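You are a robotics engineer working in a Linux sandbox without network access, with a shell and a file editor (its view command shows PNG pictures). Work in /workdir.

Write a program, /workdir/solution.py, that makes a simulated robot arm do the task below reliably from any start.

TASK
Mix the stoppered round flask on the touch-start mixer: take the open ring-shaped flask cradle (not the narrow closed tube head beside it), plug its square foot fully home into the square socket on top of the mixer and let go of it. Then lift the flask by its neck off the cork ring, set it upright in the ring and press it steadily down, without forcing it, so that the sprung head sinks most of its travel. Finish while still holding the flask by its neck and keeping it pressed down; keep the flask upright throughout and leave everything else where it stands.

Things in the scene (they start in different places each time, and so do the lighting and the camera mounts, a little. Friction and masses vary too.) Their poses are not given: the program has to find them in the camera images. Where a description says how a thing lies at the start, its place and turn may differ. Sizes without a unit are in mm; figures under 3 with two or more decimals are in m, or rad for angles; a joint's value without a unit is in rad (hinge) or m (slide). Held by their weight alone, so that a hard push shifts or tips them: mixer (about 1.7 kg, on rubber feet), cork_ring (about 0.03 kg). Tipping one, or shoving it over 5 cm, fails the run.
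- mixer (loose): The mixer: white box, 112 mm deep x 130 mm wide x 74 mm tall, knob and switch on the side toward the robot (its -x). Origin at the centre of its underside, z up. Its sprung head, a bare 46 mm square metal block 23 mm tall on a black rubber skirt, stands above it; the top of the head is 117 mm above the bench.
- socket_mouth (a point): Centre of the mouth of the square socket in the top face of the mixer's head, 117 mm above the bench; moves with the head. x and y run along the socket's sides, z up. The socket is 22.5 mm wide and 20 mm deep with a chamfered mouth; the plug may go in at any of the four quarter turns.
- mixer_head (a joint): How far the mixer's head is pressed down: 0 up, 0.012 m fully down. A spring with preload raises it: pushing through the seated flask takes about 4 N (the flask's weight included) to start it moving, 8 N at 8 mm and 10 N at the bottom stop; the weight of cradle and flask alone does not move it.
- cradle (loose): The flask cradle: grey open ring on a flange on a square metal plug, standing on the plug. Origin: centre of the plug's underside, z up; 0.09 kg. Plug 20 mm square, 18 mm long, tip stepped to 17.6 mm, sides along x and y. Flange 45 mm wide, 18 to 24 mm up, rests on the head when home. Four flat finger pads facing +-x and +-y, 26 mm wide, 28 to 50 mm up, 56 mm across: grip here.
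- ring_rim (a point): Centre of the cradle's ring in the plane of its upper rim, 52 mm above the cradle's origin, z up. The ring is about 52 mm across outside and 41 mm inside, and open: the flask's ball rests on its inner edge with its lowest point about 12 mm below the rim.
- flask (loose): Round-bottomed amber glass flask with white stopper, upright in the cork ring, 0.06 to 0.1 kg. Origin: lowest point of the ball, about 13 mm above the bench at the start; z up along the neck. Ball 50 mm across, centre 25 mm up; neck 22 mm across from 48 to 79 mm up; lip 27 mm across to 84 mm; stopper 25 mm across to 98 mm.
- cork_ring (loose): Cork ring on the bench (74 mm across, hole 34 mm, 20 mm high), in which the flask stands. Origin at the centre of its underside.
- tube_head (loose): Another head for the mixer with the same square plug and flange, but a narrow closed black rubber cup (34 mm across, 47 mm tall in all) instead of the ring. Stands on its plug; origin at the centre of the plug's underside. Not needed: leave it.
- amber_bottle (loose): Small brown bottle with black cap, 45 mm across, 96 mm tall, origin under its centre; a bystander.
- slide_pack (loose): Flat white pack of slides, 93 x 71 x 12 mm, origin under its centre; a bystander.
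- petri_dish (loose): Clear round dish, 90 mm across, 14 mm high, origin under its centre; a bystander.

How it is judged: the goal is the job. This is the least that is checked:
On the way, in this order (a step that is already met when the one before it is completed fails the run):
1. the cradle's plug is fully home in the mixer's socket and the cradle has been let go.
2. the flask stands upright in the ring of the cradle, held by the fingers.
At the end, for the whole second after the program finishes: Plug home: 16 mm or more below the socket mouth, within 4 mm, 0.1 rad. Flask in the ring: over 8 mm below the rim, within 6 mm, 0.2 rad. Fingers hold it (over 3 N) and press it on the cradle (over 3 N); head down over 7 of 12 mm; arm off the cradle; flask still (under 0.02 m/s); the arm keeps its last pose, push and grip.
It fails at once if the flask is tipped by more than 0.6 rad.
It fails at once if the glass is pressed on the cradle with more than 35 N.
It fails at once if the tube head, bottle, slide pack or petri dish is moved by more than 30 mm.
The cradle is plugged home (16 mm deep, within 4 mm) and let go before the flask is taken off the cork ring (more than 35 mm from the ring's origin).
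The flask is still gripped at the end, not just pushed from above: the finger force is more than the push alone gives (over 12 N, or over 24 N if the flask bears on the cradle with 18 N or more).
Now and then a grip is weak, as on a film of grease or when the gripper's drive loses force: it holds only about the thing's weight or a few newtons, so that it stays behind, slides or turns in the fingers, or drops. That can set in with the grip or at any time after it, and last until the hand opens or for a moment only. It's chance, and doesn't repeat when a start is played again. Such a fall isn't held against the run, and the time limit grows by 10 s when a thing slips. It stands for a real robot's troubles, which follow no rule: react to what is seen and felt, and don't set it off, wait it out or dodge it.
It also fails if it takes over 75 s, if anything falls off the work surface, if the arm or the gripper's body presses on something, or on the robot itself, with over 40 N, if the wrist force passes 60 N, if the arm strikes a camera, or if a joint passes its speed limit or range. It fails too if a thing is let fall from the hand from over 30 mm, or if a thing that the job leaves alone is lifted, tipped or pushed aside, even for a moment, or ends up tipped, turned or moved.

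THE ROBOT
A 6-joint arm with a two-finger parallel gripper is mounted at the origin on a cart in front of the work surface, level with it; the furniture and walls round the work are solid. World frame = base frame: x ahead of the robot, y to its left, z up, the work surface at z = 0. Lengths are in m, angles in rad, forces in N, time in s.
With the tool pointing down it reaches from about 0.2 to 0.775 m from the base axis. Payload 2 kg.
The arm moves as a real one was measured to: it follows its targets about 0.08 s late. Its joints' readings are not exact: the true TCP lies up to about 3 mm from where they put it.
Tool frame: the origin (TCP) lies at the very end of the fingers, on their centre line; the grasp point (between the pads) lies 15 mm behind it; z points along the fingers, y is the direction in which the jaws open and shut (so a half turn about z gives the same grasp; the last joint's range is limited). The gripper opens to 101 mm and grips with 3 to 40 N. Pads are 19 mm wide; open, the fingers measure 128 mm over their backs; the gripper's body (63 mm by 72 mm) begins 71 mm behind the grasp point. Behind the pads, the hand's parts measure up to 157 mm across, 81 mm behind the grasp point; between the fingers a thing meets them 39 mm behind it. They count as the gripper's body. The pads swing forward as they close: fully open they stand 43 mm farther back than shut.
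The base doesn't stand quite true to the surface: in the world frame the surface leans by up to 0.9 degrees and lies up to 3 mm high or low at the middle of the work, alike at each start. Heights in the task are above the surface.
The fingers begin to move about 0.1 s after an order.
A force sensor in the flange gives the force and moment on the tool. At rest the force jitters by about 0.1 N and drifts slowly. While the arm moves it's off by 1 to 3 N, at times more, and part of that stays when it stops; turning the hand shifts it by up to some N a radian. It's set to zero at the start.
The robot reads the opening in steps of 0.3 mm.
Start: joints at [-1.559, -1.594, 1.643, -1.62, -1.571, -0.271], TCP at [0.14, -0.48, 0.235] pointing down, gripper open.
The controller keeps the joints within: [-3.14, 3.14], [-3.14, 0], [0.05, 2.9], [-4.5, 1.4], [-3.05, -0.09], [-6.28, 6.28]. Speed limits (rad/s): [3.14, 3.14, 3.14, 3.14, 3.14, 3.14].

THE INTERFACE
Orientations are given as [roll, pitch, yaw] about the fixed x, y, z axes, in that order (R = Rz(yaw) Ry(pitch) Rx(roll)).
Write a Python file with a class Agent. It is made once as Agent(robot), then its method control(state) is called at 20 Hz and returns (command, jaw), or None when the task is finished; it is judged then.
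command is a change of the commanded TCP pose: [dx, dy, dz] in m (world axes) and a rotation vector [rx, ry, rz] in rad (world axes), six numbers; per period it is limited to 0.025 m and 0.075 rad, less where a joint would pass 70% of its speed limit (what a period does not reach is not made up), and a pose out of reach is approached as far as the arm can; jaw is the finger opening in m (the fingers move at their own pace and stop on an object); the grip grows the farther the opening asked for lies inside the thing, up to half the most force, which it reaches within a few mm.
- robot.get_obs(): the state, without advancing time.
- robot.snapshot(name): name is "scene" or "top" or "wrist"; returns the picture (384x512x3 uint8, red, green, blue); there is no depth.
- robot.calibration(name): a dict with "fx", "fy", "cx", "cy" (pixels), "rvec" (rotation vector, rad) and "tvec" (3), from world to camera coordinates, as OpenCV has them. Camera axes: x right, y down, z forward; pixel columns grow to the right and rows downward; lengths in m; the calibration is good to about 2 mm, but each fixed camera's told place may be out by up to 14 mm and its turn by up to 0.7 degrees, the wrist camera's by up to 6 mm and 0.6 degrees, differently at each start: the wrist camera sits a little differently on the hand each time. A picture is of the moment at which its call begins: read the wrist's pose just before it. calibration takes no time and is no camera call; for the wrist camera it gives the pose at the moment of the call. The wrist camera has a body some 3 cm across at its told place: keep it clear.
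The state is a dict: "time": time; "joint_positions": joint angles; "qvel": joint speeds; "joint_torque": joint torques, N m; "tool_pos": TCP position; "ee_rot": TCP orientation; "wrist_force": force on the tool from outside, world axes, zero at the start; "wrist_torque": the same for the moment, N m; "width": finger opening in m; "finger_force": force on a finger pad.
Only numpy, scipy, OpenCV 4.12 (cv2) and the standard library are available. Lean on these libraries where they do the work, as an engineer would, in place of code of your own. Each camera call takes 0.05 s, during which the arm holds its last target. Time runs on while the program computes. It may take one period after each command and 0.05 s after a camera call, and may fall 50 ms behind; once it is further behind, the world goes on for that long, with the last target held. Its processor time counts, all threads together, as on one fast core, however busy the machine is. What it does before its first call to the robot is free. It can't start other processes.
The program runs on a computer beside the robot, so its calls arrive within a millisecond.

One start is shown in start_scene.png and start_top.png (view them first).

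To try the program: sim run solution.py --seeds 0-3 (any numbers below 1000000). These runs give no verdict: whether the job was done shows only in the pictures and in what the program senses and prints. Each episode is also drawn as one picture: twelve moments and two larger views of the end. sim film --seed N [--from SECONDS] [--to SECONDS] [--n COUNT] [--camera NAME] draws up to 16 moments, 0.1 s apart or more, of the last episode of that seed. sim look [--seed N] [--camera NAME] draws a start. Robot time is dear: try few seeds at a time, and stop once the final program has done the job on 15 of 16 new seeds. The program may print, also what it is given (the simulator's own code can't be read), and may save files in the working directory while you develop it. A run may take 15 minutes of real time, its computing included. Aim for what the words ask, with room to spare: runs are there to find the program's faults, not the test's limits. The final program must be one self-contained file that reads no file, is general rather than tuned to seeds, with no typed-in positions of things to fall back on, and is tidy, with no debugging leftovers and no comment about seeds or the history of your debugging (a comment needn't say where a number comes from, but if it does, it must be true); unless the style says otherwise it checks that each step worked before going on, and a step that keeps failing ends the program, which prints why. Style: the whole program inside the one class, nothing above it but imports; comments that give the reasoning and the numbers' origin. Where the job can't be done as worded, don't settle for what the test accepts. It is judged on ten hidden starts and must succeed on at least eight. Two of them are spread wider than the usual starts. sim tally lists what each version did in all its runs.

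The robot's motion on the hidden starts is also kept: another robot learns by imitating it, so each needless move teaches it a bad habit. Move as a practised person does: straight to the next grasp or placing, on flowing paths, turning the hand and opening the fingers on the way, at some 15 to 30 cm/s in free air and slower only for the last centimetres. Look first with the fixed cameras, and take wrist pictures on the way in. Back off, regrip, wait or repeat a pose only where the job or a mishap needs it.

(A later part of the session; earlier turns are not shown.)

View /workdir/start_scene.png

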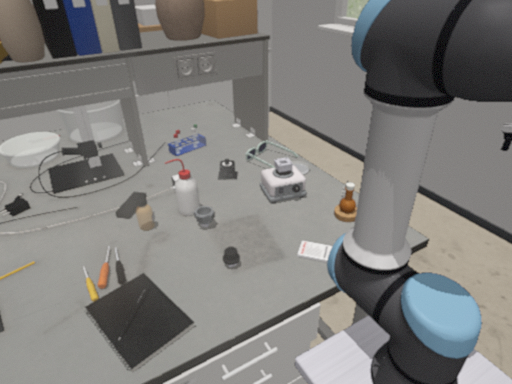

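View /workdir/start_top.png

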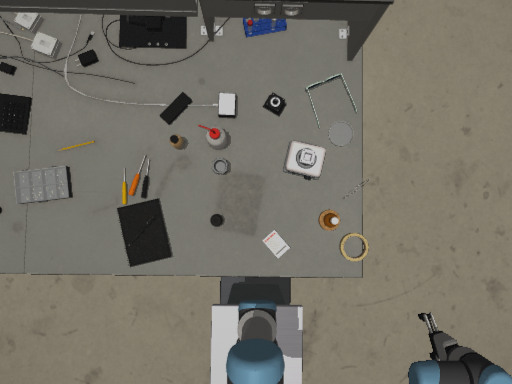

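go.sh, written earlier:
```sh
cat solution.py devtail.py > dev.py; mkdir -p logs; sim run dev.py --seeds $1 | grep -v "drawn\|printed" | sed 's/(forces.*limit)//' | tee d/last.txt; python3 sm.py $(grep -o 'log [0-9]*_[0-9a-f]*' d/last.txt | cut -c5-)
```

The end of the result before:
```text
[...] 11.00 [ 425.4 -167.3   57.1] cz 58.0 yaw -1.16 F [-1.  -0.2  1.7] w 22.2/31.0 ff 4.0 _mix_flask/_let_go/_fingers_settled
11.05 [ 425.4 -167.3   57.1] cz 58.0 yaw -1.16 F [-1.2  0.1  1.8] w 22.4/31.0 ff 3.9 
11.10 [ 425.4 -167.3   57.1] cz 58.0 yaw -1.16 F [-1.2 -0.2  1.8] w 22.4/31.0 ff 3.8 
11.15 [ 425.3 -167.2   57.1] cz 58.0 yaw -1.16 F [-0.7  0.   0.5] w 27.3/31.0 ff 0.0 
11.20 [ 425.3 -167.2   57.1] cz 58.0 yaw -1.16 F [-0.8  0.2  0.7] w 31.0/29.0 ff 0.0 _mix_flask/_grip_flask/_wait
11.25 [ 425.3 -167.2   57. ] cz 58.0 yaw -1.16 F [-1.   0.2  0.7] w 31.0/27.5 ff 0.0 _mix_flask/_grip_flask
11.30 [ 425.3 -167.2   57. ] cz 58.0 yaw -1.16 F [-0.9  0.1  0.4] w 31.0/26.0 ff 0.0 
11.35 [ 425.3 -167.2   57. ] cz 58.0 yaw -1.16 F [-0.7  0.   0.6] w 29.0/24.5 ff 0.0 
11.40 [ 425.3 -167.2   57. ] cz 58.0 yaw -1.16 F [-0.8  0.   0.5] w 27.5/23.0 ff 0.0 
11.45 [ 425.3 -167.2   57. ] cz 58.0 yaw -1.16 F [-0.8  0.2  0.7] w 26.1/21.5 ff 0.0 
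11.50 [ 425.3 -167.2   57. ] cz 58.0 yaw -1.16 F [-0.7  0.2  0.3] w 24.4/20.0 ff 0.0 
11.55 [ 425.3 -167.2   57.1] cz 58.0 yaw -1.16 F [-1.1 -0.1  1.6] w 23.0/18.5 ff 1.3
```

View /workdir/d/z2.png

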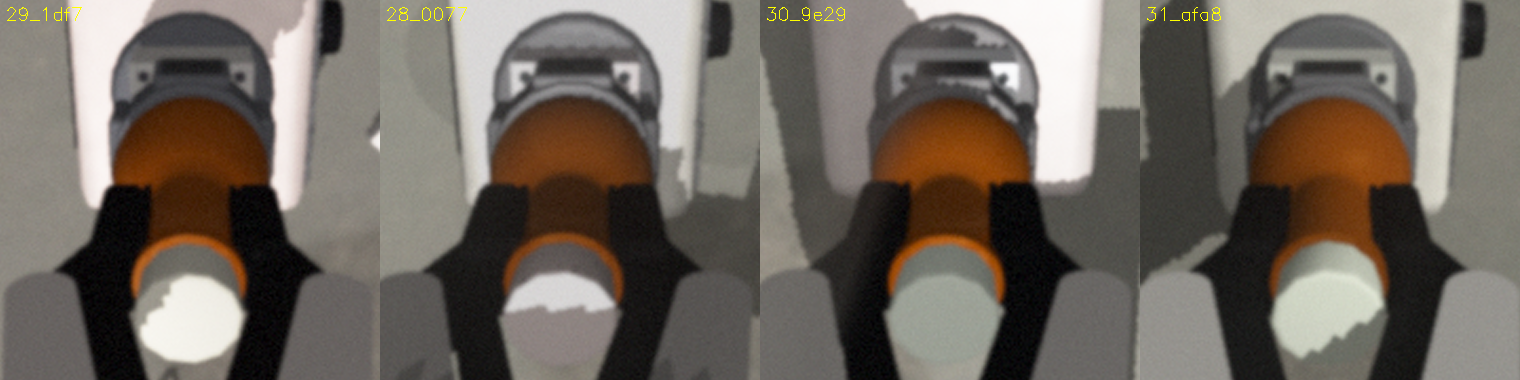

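```bash
cd /workdir && cat -n solution.py | sed -n 1,480p
```

```bash
cd /workdir && cat -n solution.py | sed -n 481,1200p
```

```bash
cd /workdir && cat devtail.py go.sh sm.py an.py edl.py; sim tally
```

```text
     1	from collections import deque
     2	from types import SimpleNamespace
     3	
     4	import cv2
     5	import numpy as np
     6	from scipy.ndimage import map_coordinates
     7	from scipy.spatial.transform import Rotation
     8	
     9	
    10	class Agent:
    11	    """Plugs the cradle into the mixer, sets the flask in it and presses it down.
    12	
    13	    The top camera gives rough places. Wrist pictures taken on the way in refine
    14	    them in one Kalman filter, together with the wrist camera's own mounting.
    15	    The job is a generator that yields one command per period.
    16	
    17	    Units are m, rad, N and s. Poses are kept in the bench's frame: the world
    18	    frame, leaned and lowered to lie in the surface. The "hand" frame is the
    19	    tool frame turned half round about its x, so that its z is up when the
    20	    fingers point down; the wrist camera is on its +x side.
    21	    """
    22	
    23	    DT = 0.05
    24	    UP = np.array([0.0, 0.0, 1.0])
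    25	    FLIP = Rotation.from_euler("x", np.pi)
    26	
    27	    # The surface's lean and its height under the base, alike at each start; measured
    28	    # from the heights and tilts of things in wrist pictures. A hand that is not
    29	    # square to it would hold the plug 0.7 mm aside, with only 1.25 mm of play.
    30	    LEAN = Rotation.from_rotvec([-0.0115, -0.0098, 0.0])
    31	    BENCH = np.array([0.0, 0.0, -0.007])
    32	
    33	    # Sizes from the task description.
    34	    MOUTH_Z = 0.117        # socket mouth above the bench
    35	    PLUG = 0.018           # plug length: its depth when the flange is home
    36	    RIM_Z = 0.052          # cradle's rim above its origin
    37	    FLASK_Z = 0.013        # flask's origin above the bench
    38	    SEAT_Z = 0.040         # flask's origin above the cradle's, when in the ring
    39	    WIDTH = {"cradle": 0.056, "flask": 0.022}    # across the finger pads, and the neck
    40	    # Height of the fingertips on the thing: at the foot of the cradle's pads, and
    41	    # where the flask's neck leaves the ball.
    42	    TIP_Z = {"cradle": 0.028, "flask": 0.0477}
    43	    # Openings on the way in: 5 mm clear of the pads, 6 mm clear of the flask's lip.
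    44	    OPEN = {"cradle": 0.066, "flask": 0.039}
    45	    # Measured in wrist pictures: a dark screw stands a little proud in each corner of
    46	    # the head's top, and a dark collar lies round the skirt on the mixer's lid.
    47	    SCREWS = np.array([[x, y, 0.0007] for x in (-0.0178, 0.0178) for y in (-0.0178, 0.0178)])
    48	    COLLAR = 0.0345
    49	    # Sound grips read 14 N or more; the flask must end up held with over 12 N.
    50	    FIRM = 13.0
    51	    TRIES = 4
    52	    LOST, TOUCHED = "it is not in the fingers", "touched"
    53	
    54	    # Turn rate plus base rate stay under the 2.2 rad/s at which the controller
    55	    # starts to cut commands short.
    56	    SPEED, SLOW, ACCEL = 0.28, 0.04, 0.7
    57	    TURN_RATE, TURN_ACCEL, BASE_RATE = 1.35, 5.0, 0.8
    58	
    59	    # Filter state: six numbers each (place, then roll, pitch, yaw). The mixer's
    60	    # are those of its socket mouth; the camera's correct its told mounting.
    61	    SLOT = {"camera": slice(0, 6), "mixer": slice(6, 12), "screws": slice(6, 12),
    62	            "cradle": slice(12, 18), "flask": slice(18, 24)}
    63	    # And last, how long a smeared picture trails the moment at which it was called for.
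    64	    LAG, SIZE = 24, 25
    65	
    66	    # Weights of measured points, as their noise in pixels. The mixer's large edges
    67	    # survive motion blur and find it; its screws then place it.
    68	    NOISE = {"camera": 0.8, "mixer": 3.0, "screws": 0.2, "cradle": 0.8, "flask": 0.8}
    69	
    70	    def __init__(self, robot):
    71	        cv2.setNumThreads(1)
    72	        self.robot = robot
    73	        self.cradle_edges = self._cradle_edges()
    74	        self.x = np.zeros(self.SIZE)
    75	        self.P = np.zeros((self.SIZE, self.SIZE))
    76	        self.state = None
    77	        self.held = None       # the thing whose pose is kept in the hand frame
    78	        self.last_seen = {}    # thing -> the view in which it was last fitted
    79	        self.neighbours = []   # (place relative to the mixer, radius) of things to keep clear of
    80	        self.lifts = deque(maxlen=6)    # the latest upward forces on the hand
    81	        self.job = self._job()
    82	
    83	    def control(self, state):
    84	        self.before, self.state = self.state or state, state
    85	        self.lifts.append(state["wrist_force"][2])
    86	        try:
    87	            return next(self.job, None)
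    88	        except RuntimeError as why:
    89	            print(f"Stopped at {state['time']:.1f} s: {why}")
    90	            return None
    91	
    92	    # ------------------------------------------------------------------ the job
    93	
    94	    def _job(self):
    95	        self.pos, self.rot = self._hand(self.state)
    96	        self.jaw = self.state["width"]
    97	        self._read_wrist_calibration()
    98	        self._look_at_fingers(self._view())
    99	        self._survey()
   100	        for name, step in (("cradle", self._fit_cradle), ("flask", self._mix_flask)):
   101	            for attempt in range(self.TRIES):
   102	                fault = (yield from self._reach(name, again=attempt > 0)) or (yield from step())
   103	                if not fault:
   104	                    break
   105	                self._report(name, fault)
   106	                yield from self._let_go(self.OPEN[name])
   107	            else:
   108	                raise RuntimeError(f"gave up on the {name} after {self.TRIES} tries: {fault}")
   109	
   110	    def _report(self, name, fault):
   111	        print(f"{self.state['time']:.1f} s, {name}: {fault}")
   112	
   113	    def _fit_cradle(self):
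   114	        """Grips the cradle, plugs it in and lets go. Returns what went wrong, if anything."""
   115	        mixer, cradle = self._pose("mixer"), self._pose("cradle")
   116	        self.jaw = self.WIDTH["cradle"] - 0.005
   117	        yield from self._fingers_settled()
   118	        self._attach("cradle")
   119	        if fault := self._grip_fault():
   120	            return fault
   121	
   122	        # Of the four quarter turns, a near one in which the camera looks ahead at the mixer.
   123	        way = np.arctan2(*(mixer[:2] - self.pos[:2])[::-1])
   124	        mixer[5] = self._quarter_near(mixer[5], way + np.clip(self._wrap(self._yaw() - way), -0.3, 0.3))
   125	
   126	        def home():
   127	            return mixer[:3] - self.PLUG * self.UP, mixer[5]
   128	
   129	        def aim():    # a little past home: the sprung head gives, and its preload is felt
   130	            return self._holding(*home(), past=0.003)
   131	
   132	        if fault := (yield from self._carry(home, past=0.003, clear=0.037, target="mixer")):
   133	            return fault
   134	        for attempt in range(self.TRIES):
   135	            # A plug caught on the mouth presses the head down from well short of home.
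   136	            yield from self._creep(0.004)
   137	            if self.touch is None or self.touch < self._holding(*home())[0][2] + 0.006:
   138	                break
   139	            if attempt == self.TRIES - 1:
   140	                raise RuntimeError("the plug will not go into the socket")
   141	            self._report("cradle", "the plug caught on the mouth")
   142	            if (yield from self._feel_for_socket()):
   143	                mixer[:2] += (self.pos - self._holding(*home())[0])[:2]
   144	                drop, target = self.pos[2] - aim()[0][2] + 0.008, None
   145	            else:
   146	                self._loosen("mixer", [0.012, 0.012, 0.0015, 0.004, 0.004, 0.1])
   147	                yield from self._slide(aim()[0][2] + 0.04 - self.pos[2])
   148	                drop, target = 0.04, "mixer"
   149	            fault = yield from self._travel(aim, 0, self.pos[2], drop, target, self._touched, slow=drop)
   150	            if fault not in (None, self.TOUCHED):
   151	                raise RuntimeError(fault)
   152	        yield from self._let_go(self.OPEN["cradle"])
   153	        cradle[:] = *home()[0], 0, 0, mixer[5]
   154	        return self._plug_fault()
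   155	
   156	    def _feel_for_socket(self):
   157	        """Rubs the caught plug to and fro under the spring's light push. Returns whether
   158	        the head sprang up round it. The hand's x, which the fingers do not centre, comes first."""
   159	        centre, zero = self.pos, np.median(self.unloaded)
   160	        side_zero = self.state["wrist_force"][:2]
   161	        for way in self.rot.apply([[1, 0, 0], [-1, 0, 0], [0, 1, 0], [0, -1, 0]]):
   162	            end = centre + 0.0025 * way
   163	            # Turn back at 4 N, well short of shoving the 1.7 kg mixer.
   164	            while np.linalg.norm(end - self.pos) > 0.0003 and (side_zero - self.state["wrist_force"][:2]) @ way[:2] < 4:
   165	                yield self._command(self.pos + 0.0004 * (end - self.pos) / np.linalg.norm(end - self.pos))
   166	                if self.lifts[-1] < zero + 1.5:
   167	                    return True
   168	        return False
   169	
   170	    def _plug_fault(self):
   171	        """Checks in a picture that the released cradle stands where it should."""
   172	        view, saved = self._view(), self._save()
   173	        self._loosen("cradle", [0.003, 0.003, 0.005, 0.02, 0.02, 0.02])
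   174	        if not self._look("cradle", view):
   175	            return "not seen in the socket"
   176	        # The plug's play in the socket makes 2 px; a plug caught on the mouth, 10 px.
   177	        if self._pixels_moved("cradle", view, saved[0]) > 4:
   178	            return "not home in the socket"
   179	        self._restore(saved)
   180	
   181	    def _mix_flask(self):
   182	        """Grips the flask, seats it and presses. Returns what went wrong, if anything."""
   183	        seat, yaw = self._pose("cradle")[:3] + self.SEAT_Z * self.UP, self._yaw()
   184	        for _ in range(self.TRIES):
   185	            seated = np.linalg.norm((self.pos - seat)[:2]) < 0.01
   186	            fault = yield from self._grip_flask()
   187	            if not fault and seated:    # just off the ring, to feel the contact anew
   188	                yield from self._slide(0.005)
   189	                yield from self._wait(0.15)
   190	                self.touch, self.unloaded = None, []
   191	            elif not fault:    # the ball has to clear a rim 12 mm above its seat
   192	                fault = yield from self._carry(lambda: (seat, yaw), past=0.005, clear=0.03)
   193	            fault = fault or (yield from self._press())
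   194	            if fault in (None, self.LOST):
   195	                break
   196	            # The flask stands in the cork or the cradle, and may roll over if left
   197	            # alone there: the fingers open only just past its lip and grip again.
   198	            self._report("flask", fault)
   199	            yield from self._let_go(self.WIDTH["flask"] + 0.009)
   200	        return fault
   201	
   202	    def _reach(self, name, again):
   203	        """Brings the open fingers round a thing, looking at it on the way in."""
   204	        x = self._pose(name)
   205	        rise = (self.TIP_Z[name] - self._setback(self.WIDTH[name])) * self.UP
   206	        rot, chosen = self.rot, None
   207	
   208	        def goal():
   209	            nonlocal chosen
   210	            if name == "flask" or name not in self.last_seen:
   211	                return x[:3] + rise, Rotation.from_euler("z", rot.as_euler("xyz")[2])
   212	            if chosen is None or abs(x[5] - chosen) > 0.3:
   213	                x[5] = chosen = self._clearest_yaw(x[:2], x[5])
   214	            return x[:3] + rise, Rotation.from_euler("z", x[5])
   215	
   216	        def bumped(at, left):
   217	            if left < 0 and self.lifts[-1] > 8:
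   218	                return "the fingers met something on the way down"
   219	
   220	        if again:
   221	            self._loosen(name, [0.008, 0.008, 0.002, 0.02, 0.02, 0.15])
   222	            if self._in_view(name) and self._locate(name, self._view()):
   223	                end, turn = goal()
   224	                if np.linalg.norm((end - self.pos)[:2]) < 0.004 and (turn * rot.inv()).magnitude() < 0.15:
   225	                    return (yield from self._travel(goal, 0, self.pos[2], 0, watch=bumped))
   226	            self._loosen(name, [0.02, 0.02, 0.003, 0.02, 0.02, 0.5])
   227	        # The hand leaves what it let go of straight upward, and crosses over the
   228	        # mixer with its cradle (151 mm). The last 66 mm are straight down.
   229	        low = self.pos[2] < 0.19
   230	        return (yield from self._travel(goal, 0.03 if low else 0, 0.19, 0.066, name, bumped, jaw=self.OPEN[name]))
   231	
   232	    def _grip_flask(self):
   233	        """The 30 mm long pads only just fit between ball and lip, where the flask can slip
   234	        neither way. So they close slowly, and the hand rises if they meet the ball."""
   235	        neck = self.WIDTH["flask"]
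   236	        for _ in range(self.TRIES):
   237	            unloaded = np.mean(self.lifts)
   238	            self.jaw = neck + 0.007
   239	            yield from self._wait(0.05)
   240	            while self.jaw > neck - 0.006:
   241	                self.jaw -= 0.0015
   242	                push = self.lifts[-1] - unloaded - 1 if self.state["width"] > neck + 0.0005 else 0
   243	                yield self._command(self.pos + np.clip(2e-4 * push, 0, 6e-4) * self.UP)
   244	            yield from self._fingers_settled()
   245	            # The soft pads read 0.4 to 0.7 mm under the neck's size when they lie on it.
   246	            if self.state["width"] < neck + 0.0003:
   247	                break
   248	            # Too wide: on the ball if the hand is pushed up, or else on the lip.
   249	            step = 0.002 if self.lifts[-1] - unloaded > 4 else -0.0025
   250	            self.jaw = neck + 0.009
   251	            yield from self._fingers_settled()
   252	            yield from self._slide(step)
   253	            yield from self._wait(0.15)
   254	        self._attach("flask")
   255	        self._pose("flask")[2] = self._setback(neck) - self.TIP_Z["flask"]
   256	        return self._grip_fault()
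   257	
   258	    def _grip_fault(self):
   259	        off = self.state["width"] - self.WIDTH[self.held]
   260	        if off < -0.003:
   261	            return self.LOST
   262	        if not -0.0012 < off < 0.003:
   263	            return "it is askew in the fingers"
   264	        if self.state["finger_force"] < self.FIRM:
   265	            return "the grip is weak"
   266	
   267	    def _carry(self, place, past, clear, target=None):
   268	        """Carries the held thing to place() = (origin, yaw), and lowers it until it is felt to
   269	        touch or is `past` beyond. If it slips while its old place is the nearer one, it is put
   270	        back there, and the fault is returned."""
   271	        name, start = self.held, self.pos
   272	        x = self._pose(name)
   273	        gripped = x.copy()
   274	        old = self.pos + self.rot.apply(x[:3]), self._yaw()
   275	        checks = [0.016, 0.12]    # path lengths at which to look at the thing in the fingers
   276	        weak = 0
   277	
   278	        def watch(at, left):
   279	            nonlocal weak
   280	            fault = self._grip_fault()
   281	            if fault == self.LOST:
   282	                return fault
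   283	            # Look when it is due, and also as soon as the grip is felt to falter.
   284	            weak = weak + 1 if fault else 0
   285	            due = checks and at > checks[0] and left > 0.1
   286	            if due or weak == 2:
   287	                checks[:] = [c for c in checks if c > at]
   288	                self._look_in_hand(self._view())
   289	            fault = fault if weak > 2 else None
   290	            if np.linalg.norm(x[:3] - gripped[:3]) > 0.006 or abs(x[4]) > 0.12:
   291	                fault = "it slid in the fingers"
   292	            if fault and at < left:
   293	                return fault
   294	            return self._touched(at, left)
   295	
   296	        def goal():
   297	            return self._holding(*place(), past)
   298	
   299	        fault = yield from self._travel(goal, 0.055, goal()[0][2] + clear + 0.027, clear + past, target, watch,
   300	                                        slow=past + (0.026 if name == "cradle" else 0.008))
   301	        if fault in (None, self.TOUCHED):
   302	            return None
   303	        if fault.startswith("cannot"):
   304	            raise RuntimeError(fault)
   305	        if fault != self.LOST:
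   306	            self._look_in_hand(self._view())
   307	            gap = self._holding(*old)[0] - self.pos
   308	            if np.linalg.norm(gap) > 0.006:
   309	                # The bench does not give, so stop just short and feel for it.
   310	                stopped = yield from self._travel(
   311	                    lambda: self._holding(*old, -0.002), 0, self.pos[2], np.clip(-gap[2], 0, 0.06), slow=0.01,
   312	                    watch=lambda at, left: self._grip_fault() == self.LOST or self._touched(at, left))
   313	                yield from (self._slide(0.002) if stopped else self._creep(0.0015))
   314	        return self._grip_fault() if self._grip_fault() == self.LOST else fault
   315	
   316	    def _touched(self, at, left):
   317	        """Watches the last, straight descent for a contact, and notes the height of the first."""
   318	        if left > 0 or at == 0:
   319	            self.touch, self.unloaded = None, []
   320	            return None
   321	        # The sensor's zero wanders, so it is taken anew on the way down. The
   322	        # head's preload makes a step of 4 N; the reading is rough by about 1 N.
   323	        height = self._hand(self.state)[0][2]
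   324	        if len(self.unloaded) > 2 and self.lifts[-1] > np.median(self.unloaded) + 2.5:
   325	            self.touch = (height + self.last_height) / 2
   326	            return self.TOUCHED
   327	        self.unloaded.append(self.lifts[-1])
   328	        self.last_height = height
   329	
   330	    def _creep(self, depth):
   331	        """Goes on down, by `depth` at most, if no contact has been felt yet."""
   332	        for _ in range(round(depth / 0.0007)):
   333	            if self.touch is not None or self._touched(1, -1):
   334	                return
   335	            yield from self._slide(-0.0007)
   336	
   337	    def _press(self):
   338	        """Sinks the head 10 of its 12 mm, where the spring gives 9 N, and holds it there."""
   339	        yield from self._creep(0.012)
   340	        if self.touch is None:
   341	            raise RuntimeError("the flask does not meet the ring")
   342	        zero = np.median(self.unloaded)
   343	        depth = self.touch - 0.0113    # the arm and the pads give about 1.3 mm under 9 N
   344	        while self.pos[2] > depth + 1e-4 and self.lifts[-1] - zero < 11 and not self._grip_fault():
   345	            yield from self._slide(max(-0.001, depth - self.pos[2]))
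   346	        # The spring's force confirms the depth: 8 N at 8 mm, 10 N at the stop.
   347	        for _ in range(6):
   348	            yield from self._wait(0.3)
   349	            force = np.mean(list(self.lifts)[-3:]) - zero
   350	            if fault := self._grip_fault():
   351	                break
   352	            if 8.1 < force < 10.5:
   353	                return None
   354	            yield from self._slide(0.001 if force > 9 else -0.001)
   355	        else:
   356	            fault = f"the push does not settle ({force:.1f} N)"
   357	        # Take the push off before the fingers open, or the spring flicks the flask.
   358	        while self.lifts[-1] - zero > 1.5 and self.pos[2] < self.touch + 0.003:
   359	            yield from self._slide(0.001)
   360	        return fault
   361	
   362	    def _let_go(self, opening):
   363	        if self.held:
   364	            x = self._pose(self.held)
   365	            pos, rot = self._hand(self.state)
   366	            x[:3] = pos + rot.apply(x[:3])
   367	            x[3:] = 0, 0, self._yaw()
   368	            self.held = None
   369	        self.jaw = opening
   370	        yield from self._fingers_settled()
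   371	
   372	    def _fingers_settled(self):
   373	        """Waits until the fingers, which start 0.1 s after an order, have arrived or stalled."""
   374	        for i in range(20):
   375	            before = self.state["width"]
   376	            yield self._command(self.pos)
   377	            width = self.state["width"]
   378	            if abs(width - self.jaw) < 0.0005 or (i > 2 and abs(width - before) < 0.0004) or (
   379	                    i > 1 and self.jaw < width and self.state["finger_force"] > 15):
   380	                return
   381	
   382	    def _attach(self, name):
   383	        """From now on the thing's pose is kept in the hand frame; the fingers have centred it."""
   384	        x = self._pose(name)
   385	        pos, rot = self._hand(self.state)
   386	        x[:3] = rot.inv().apply(x[:3] - pos)
   387	        x[1], x[3:] = 0, 0
   388	        self._loosen(name, [0.0005, 0.0003, 0.0005, 0.003, 0.01, 0.003])
   389	        self.held = name
   390	
   391	    def _holding(self, origin, yaw, past=0.0):
   392	        """The hand pose that puts the held thing upright at `origin`, or `past` below it."""
   393	        x = self._pose(self.held)
   394	        rot = Rotation.from_euler("z", yaw) * Rotation.from_euler("y", -x[4])
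   395	        return origin - past * self.UP - rot.apply(x[:3]), rot
   396	
   397	    def _pose(self, name):
   398	        return self.x[self.SLOT[name]]
   399	
   400	    def _yaw(self):
   401	        return self.rot.as_euler("xyz")[2]
   402	
   403	    @staticmethod
   404	    def _wrap(angle):
   405	        return (angle + np.pi) % (2 * np.pi) - np.pi
   406	
   407	    def _clearest_yaw(self, place, yaw):
   408	        """Of the four ways to grip the cradle, a near one that keeps clear of its neighbours."""
   409	        now = self._yaw()
   410	        way = self._pose("mixer")[:2] - place
   411	
   412	        def cost(a):
   413	            side = np.array([-np.sin(a), np.cos(a)])
   414	            crowding = 0.0
   415	            for centre, radius in self.neighbours:
   416	                # Opened for the cradle, the knuckles are 40 mm thick and reach 65 mm to each side.
   417	                d = centre + way
   418	                gap = np.linalg.norm(d - np.clip(d @ side, -0.045, 0.045) * side) - 0.02 - radius
   419	                crowding += max(0.0, 0.015 - gap)
   420	            later = abs(self._wrap(a - np.arctan2(way[1], way[0])))
   421	            return abs(a - now) + 0.4 * later + 100 * crowding
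   422	
   423	        return min(self._quarter_near(yaw, now) + np.pi / 2 * np.array([-1, 0, 1]), key=cost)
   424	
   425	    @staticmethod
   426	    def _quarter_near(yaw, wanted):
   427	        return wanted + (yaw - wanted + np.pi / 4) % (np.pi / 2) - np.pi / 4
   428	
   429	    @staticmethod
   430	    def _setback(width):
   431	        """How far the fingertips stand behind the TCP. They swing on 55 mm links,
   432	        which gives the stated 43 mm when open and fits the wrist pictures between."""
   433	        return 0.055 * (0.998 - np.sqrt(1 - min(0.058 + width / 0.11, 1) ** 2))
   434	
   435	    # ------------------------------------------------------------------- motion
   436	
   437	    def _hand(self, state):
   438	        return (self.LEAN.inv().apply(state["tool_pos"] - self.BENCH),
   439	                self.LEAN.inv() * Rotation.from_euler("xyz", state["ee_rot"]) * self.FLIP)
   440	
   441	    def _command(self, pos, turn=(0.0, 0.0, 0.0)):
   442	        step = self.LEAN.apply([pos - self.pos, turn]).ravel()
   443	        self.pos, self.rot = pos, Rotation.from_rotvec(turn) * self.rot
   444	        return step, self.jaw
   445	
   446	    def _wait(self, seconds):
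   447	        for _ in range(round(seconds / self.DT)):
   448	            yield self._command(self.pos)
   449	
   450	    def _slide(self, rise):
   451	        """A short move up or down at 20 mm/s."""
   452	        count = int(np.ceil(abs(rise) / 0.001 - 1e-6))
   453	        for _ in range(count):
   454	            yield self._command(self.pos + rise / count * self.UP)
   455	
   456	    def _plan(self, end, lift, top, drop, slow):
   457	        """An arch: straight up by `lift`, over at height `top`, straight down by `drop`.
   458	        Returns arc lengths, the points at them and the speed allowed there."""
   459	        start = self.pos
   460	        over = np.r_[end[:2], top]
   461	        corner = np.r_[start[:2], top] if lift else start
   462	        span = np.linalg.norm(over - corner)
   463	        inward = (over - corner) / max(span, 1e-6) * min(span / 2, 0.14)
   464	        t = np.linspace(0, 1, 40)[:, None]
   465	
   466	        def bend(a, b, c):
   467	            return (1 - t) ** 2 * a + 2 * t * (1 - t) * b + t ** 2 * c
   468	
   469	        rise = bend(start + lift * self.UP, corner, corner + inward) if lift else start
   470	        points = np.vstack([start, rise, bend(over - inward, over, np.r_[end[:2], min(end[2] + drop, top)]), end])
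   471	        along = np.r_[0, np.cumsum(np.linalg.norm(np.diff(points, axis=0), axis=1))]
   472	        s, ds = np.linspace(0, along[-1], max(int(along[-1] / 0.002), 4), retstep=True)
   473	        points = np.column_stack([np.interp(s, along, c) for c in points.T])
   474	        curvature = np.linalg.norm(np.gradient(np.gradient(points, ds, axis=0), ds, axis=0), axis=1)
   475	        speed = np.minimum(np.sqrt(1.2 / (curvature + 1e-6)), self.SPEED)
   476	        speed = np.minimum(speed, self.BASE_RATE * np.hypot(points[:, 0], points[:, 1]))
   477	        speed[s > s[-1] - slow] = self.SLOW
   478	        speed[-1] = 0.01
   479	        for i in range(len(s) - 2, -1, -1):
   480	            speed[i] = min(speed[i], np.sqrt(speed[i + 1] ** 2 + 2 * self.ACCEL * ds))
```

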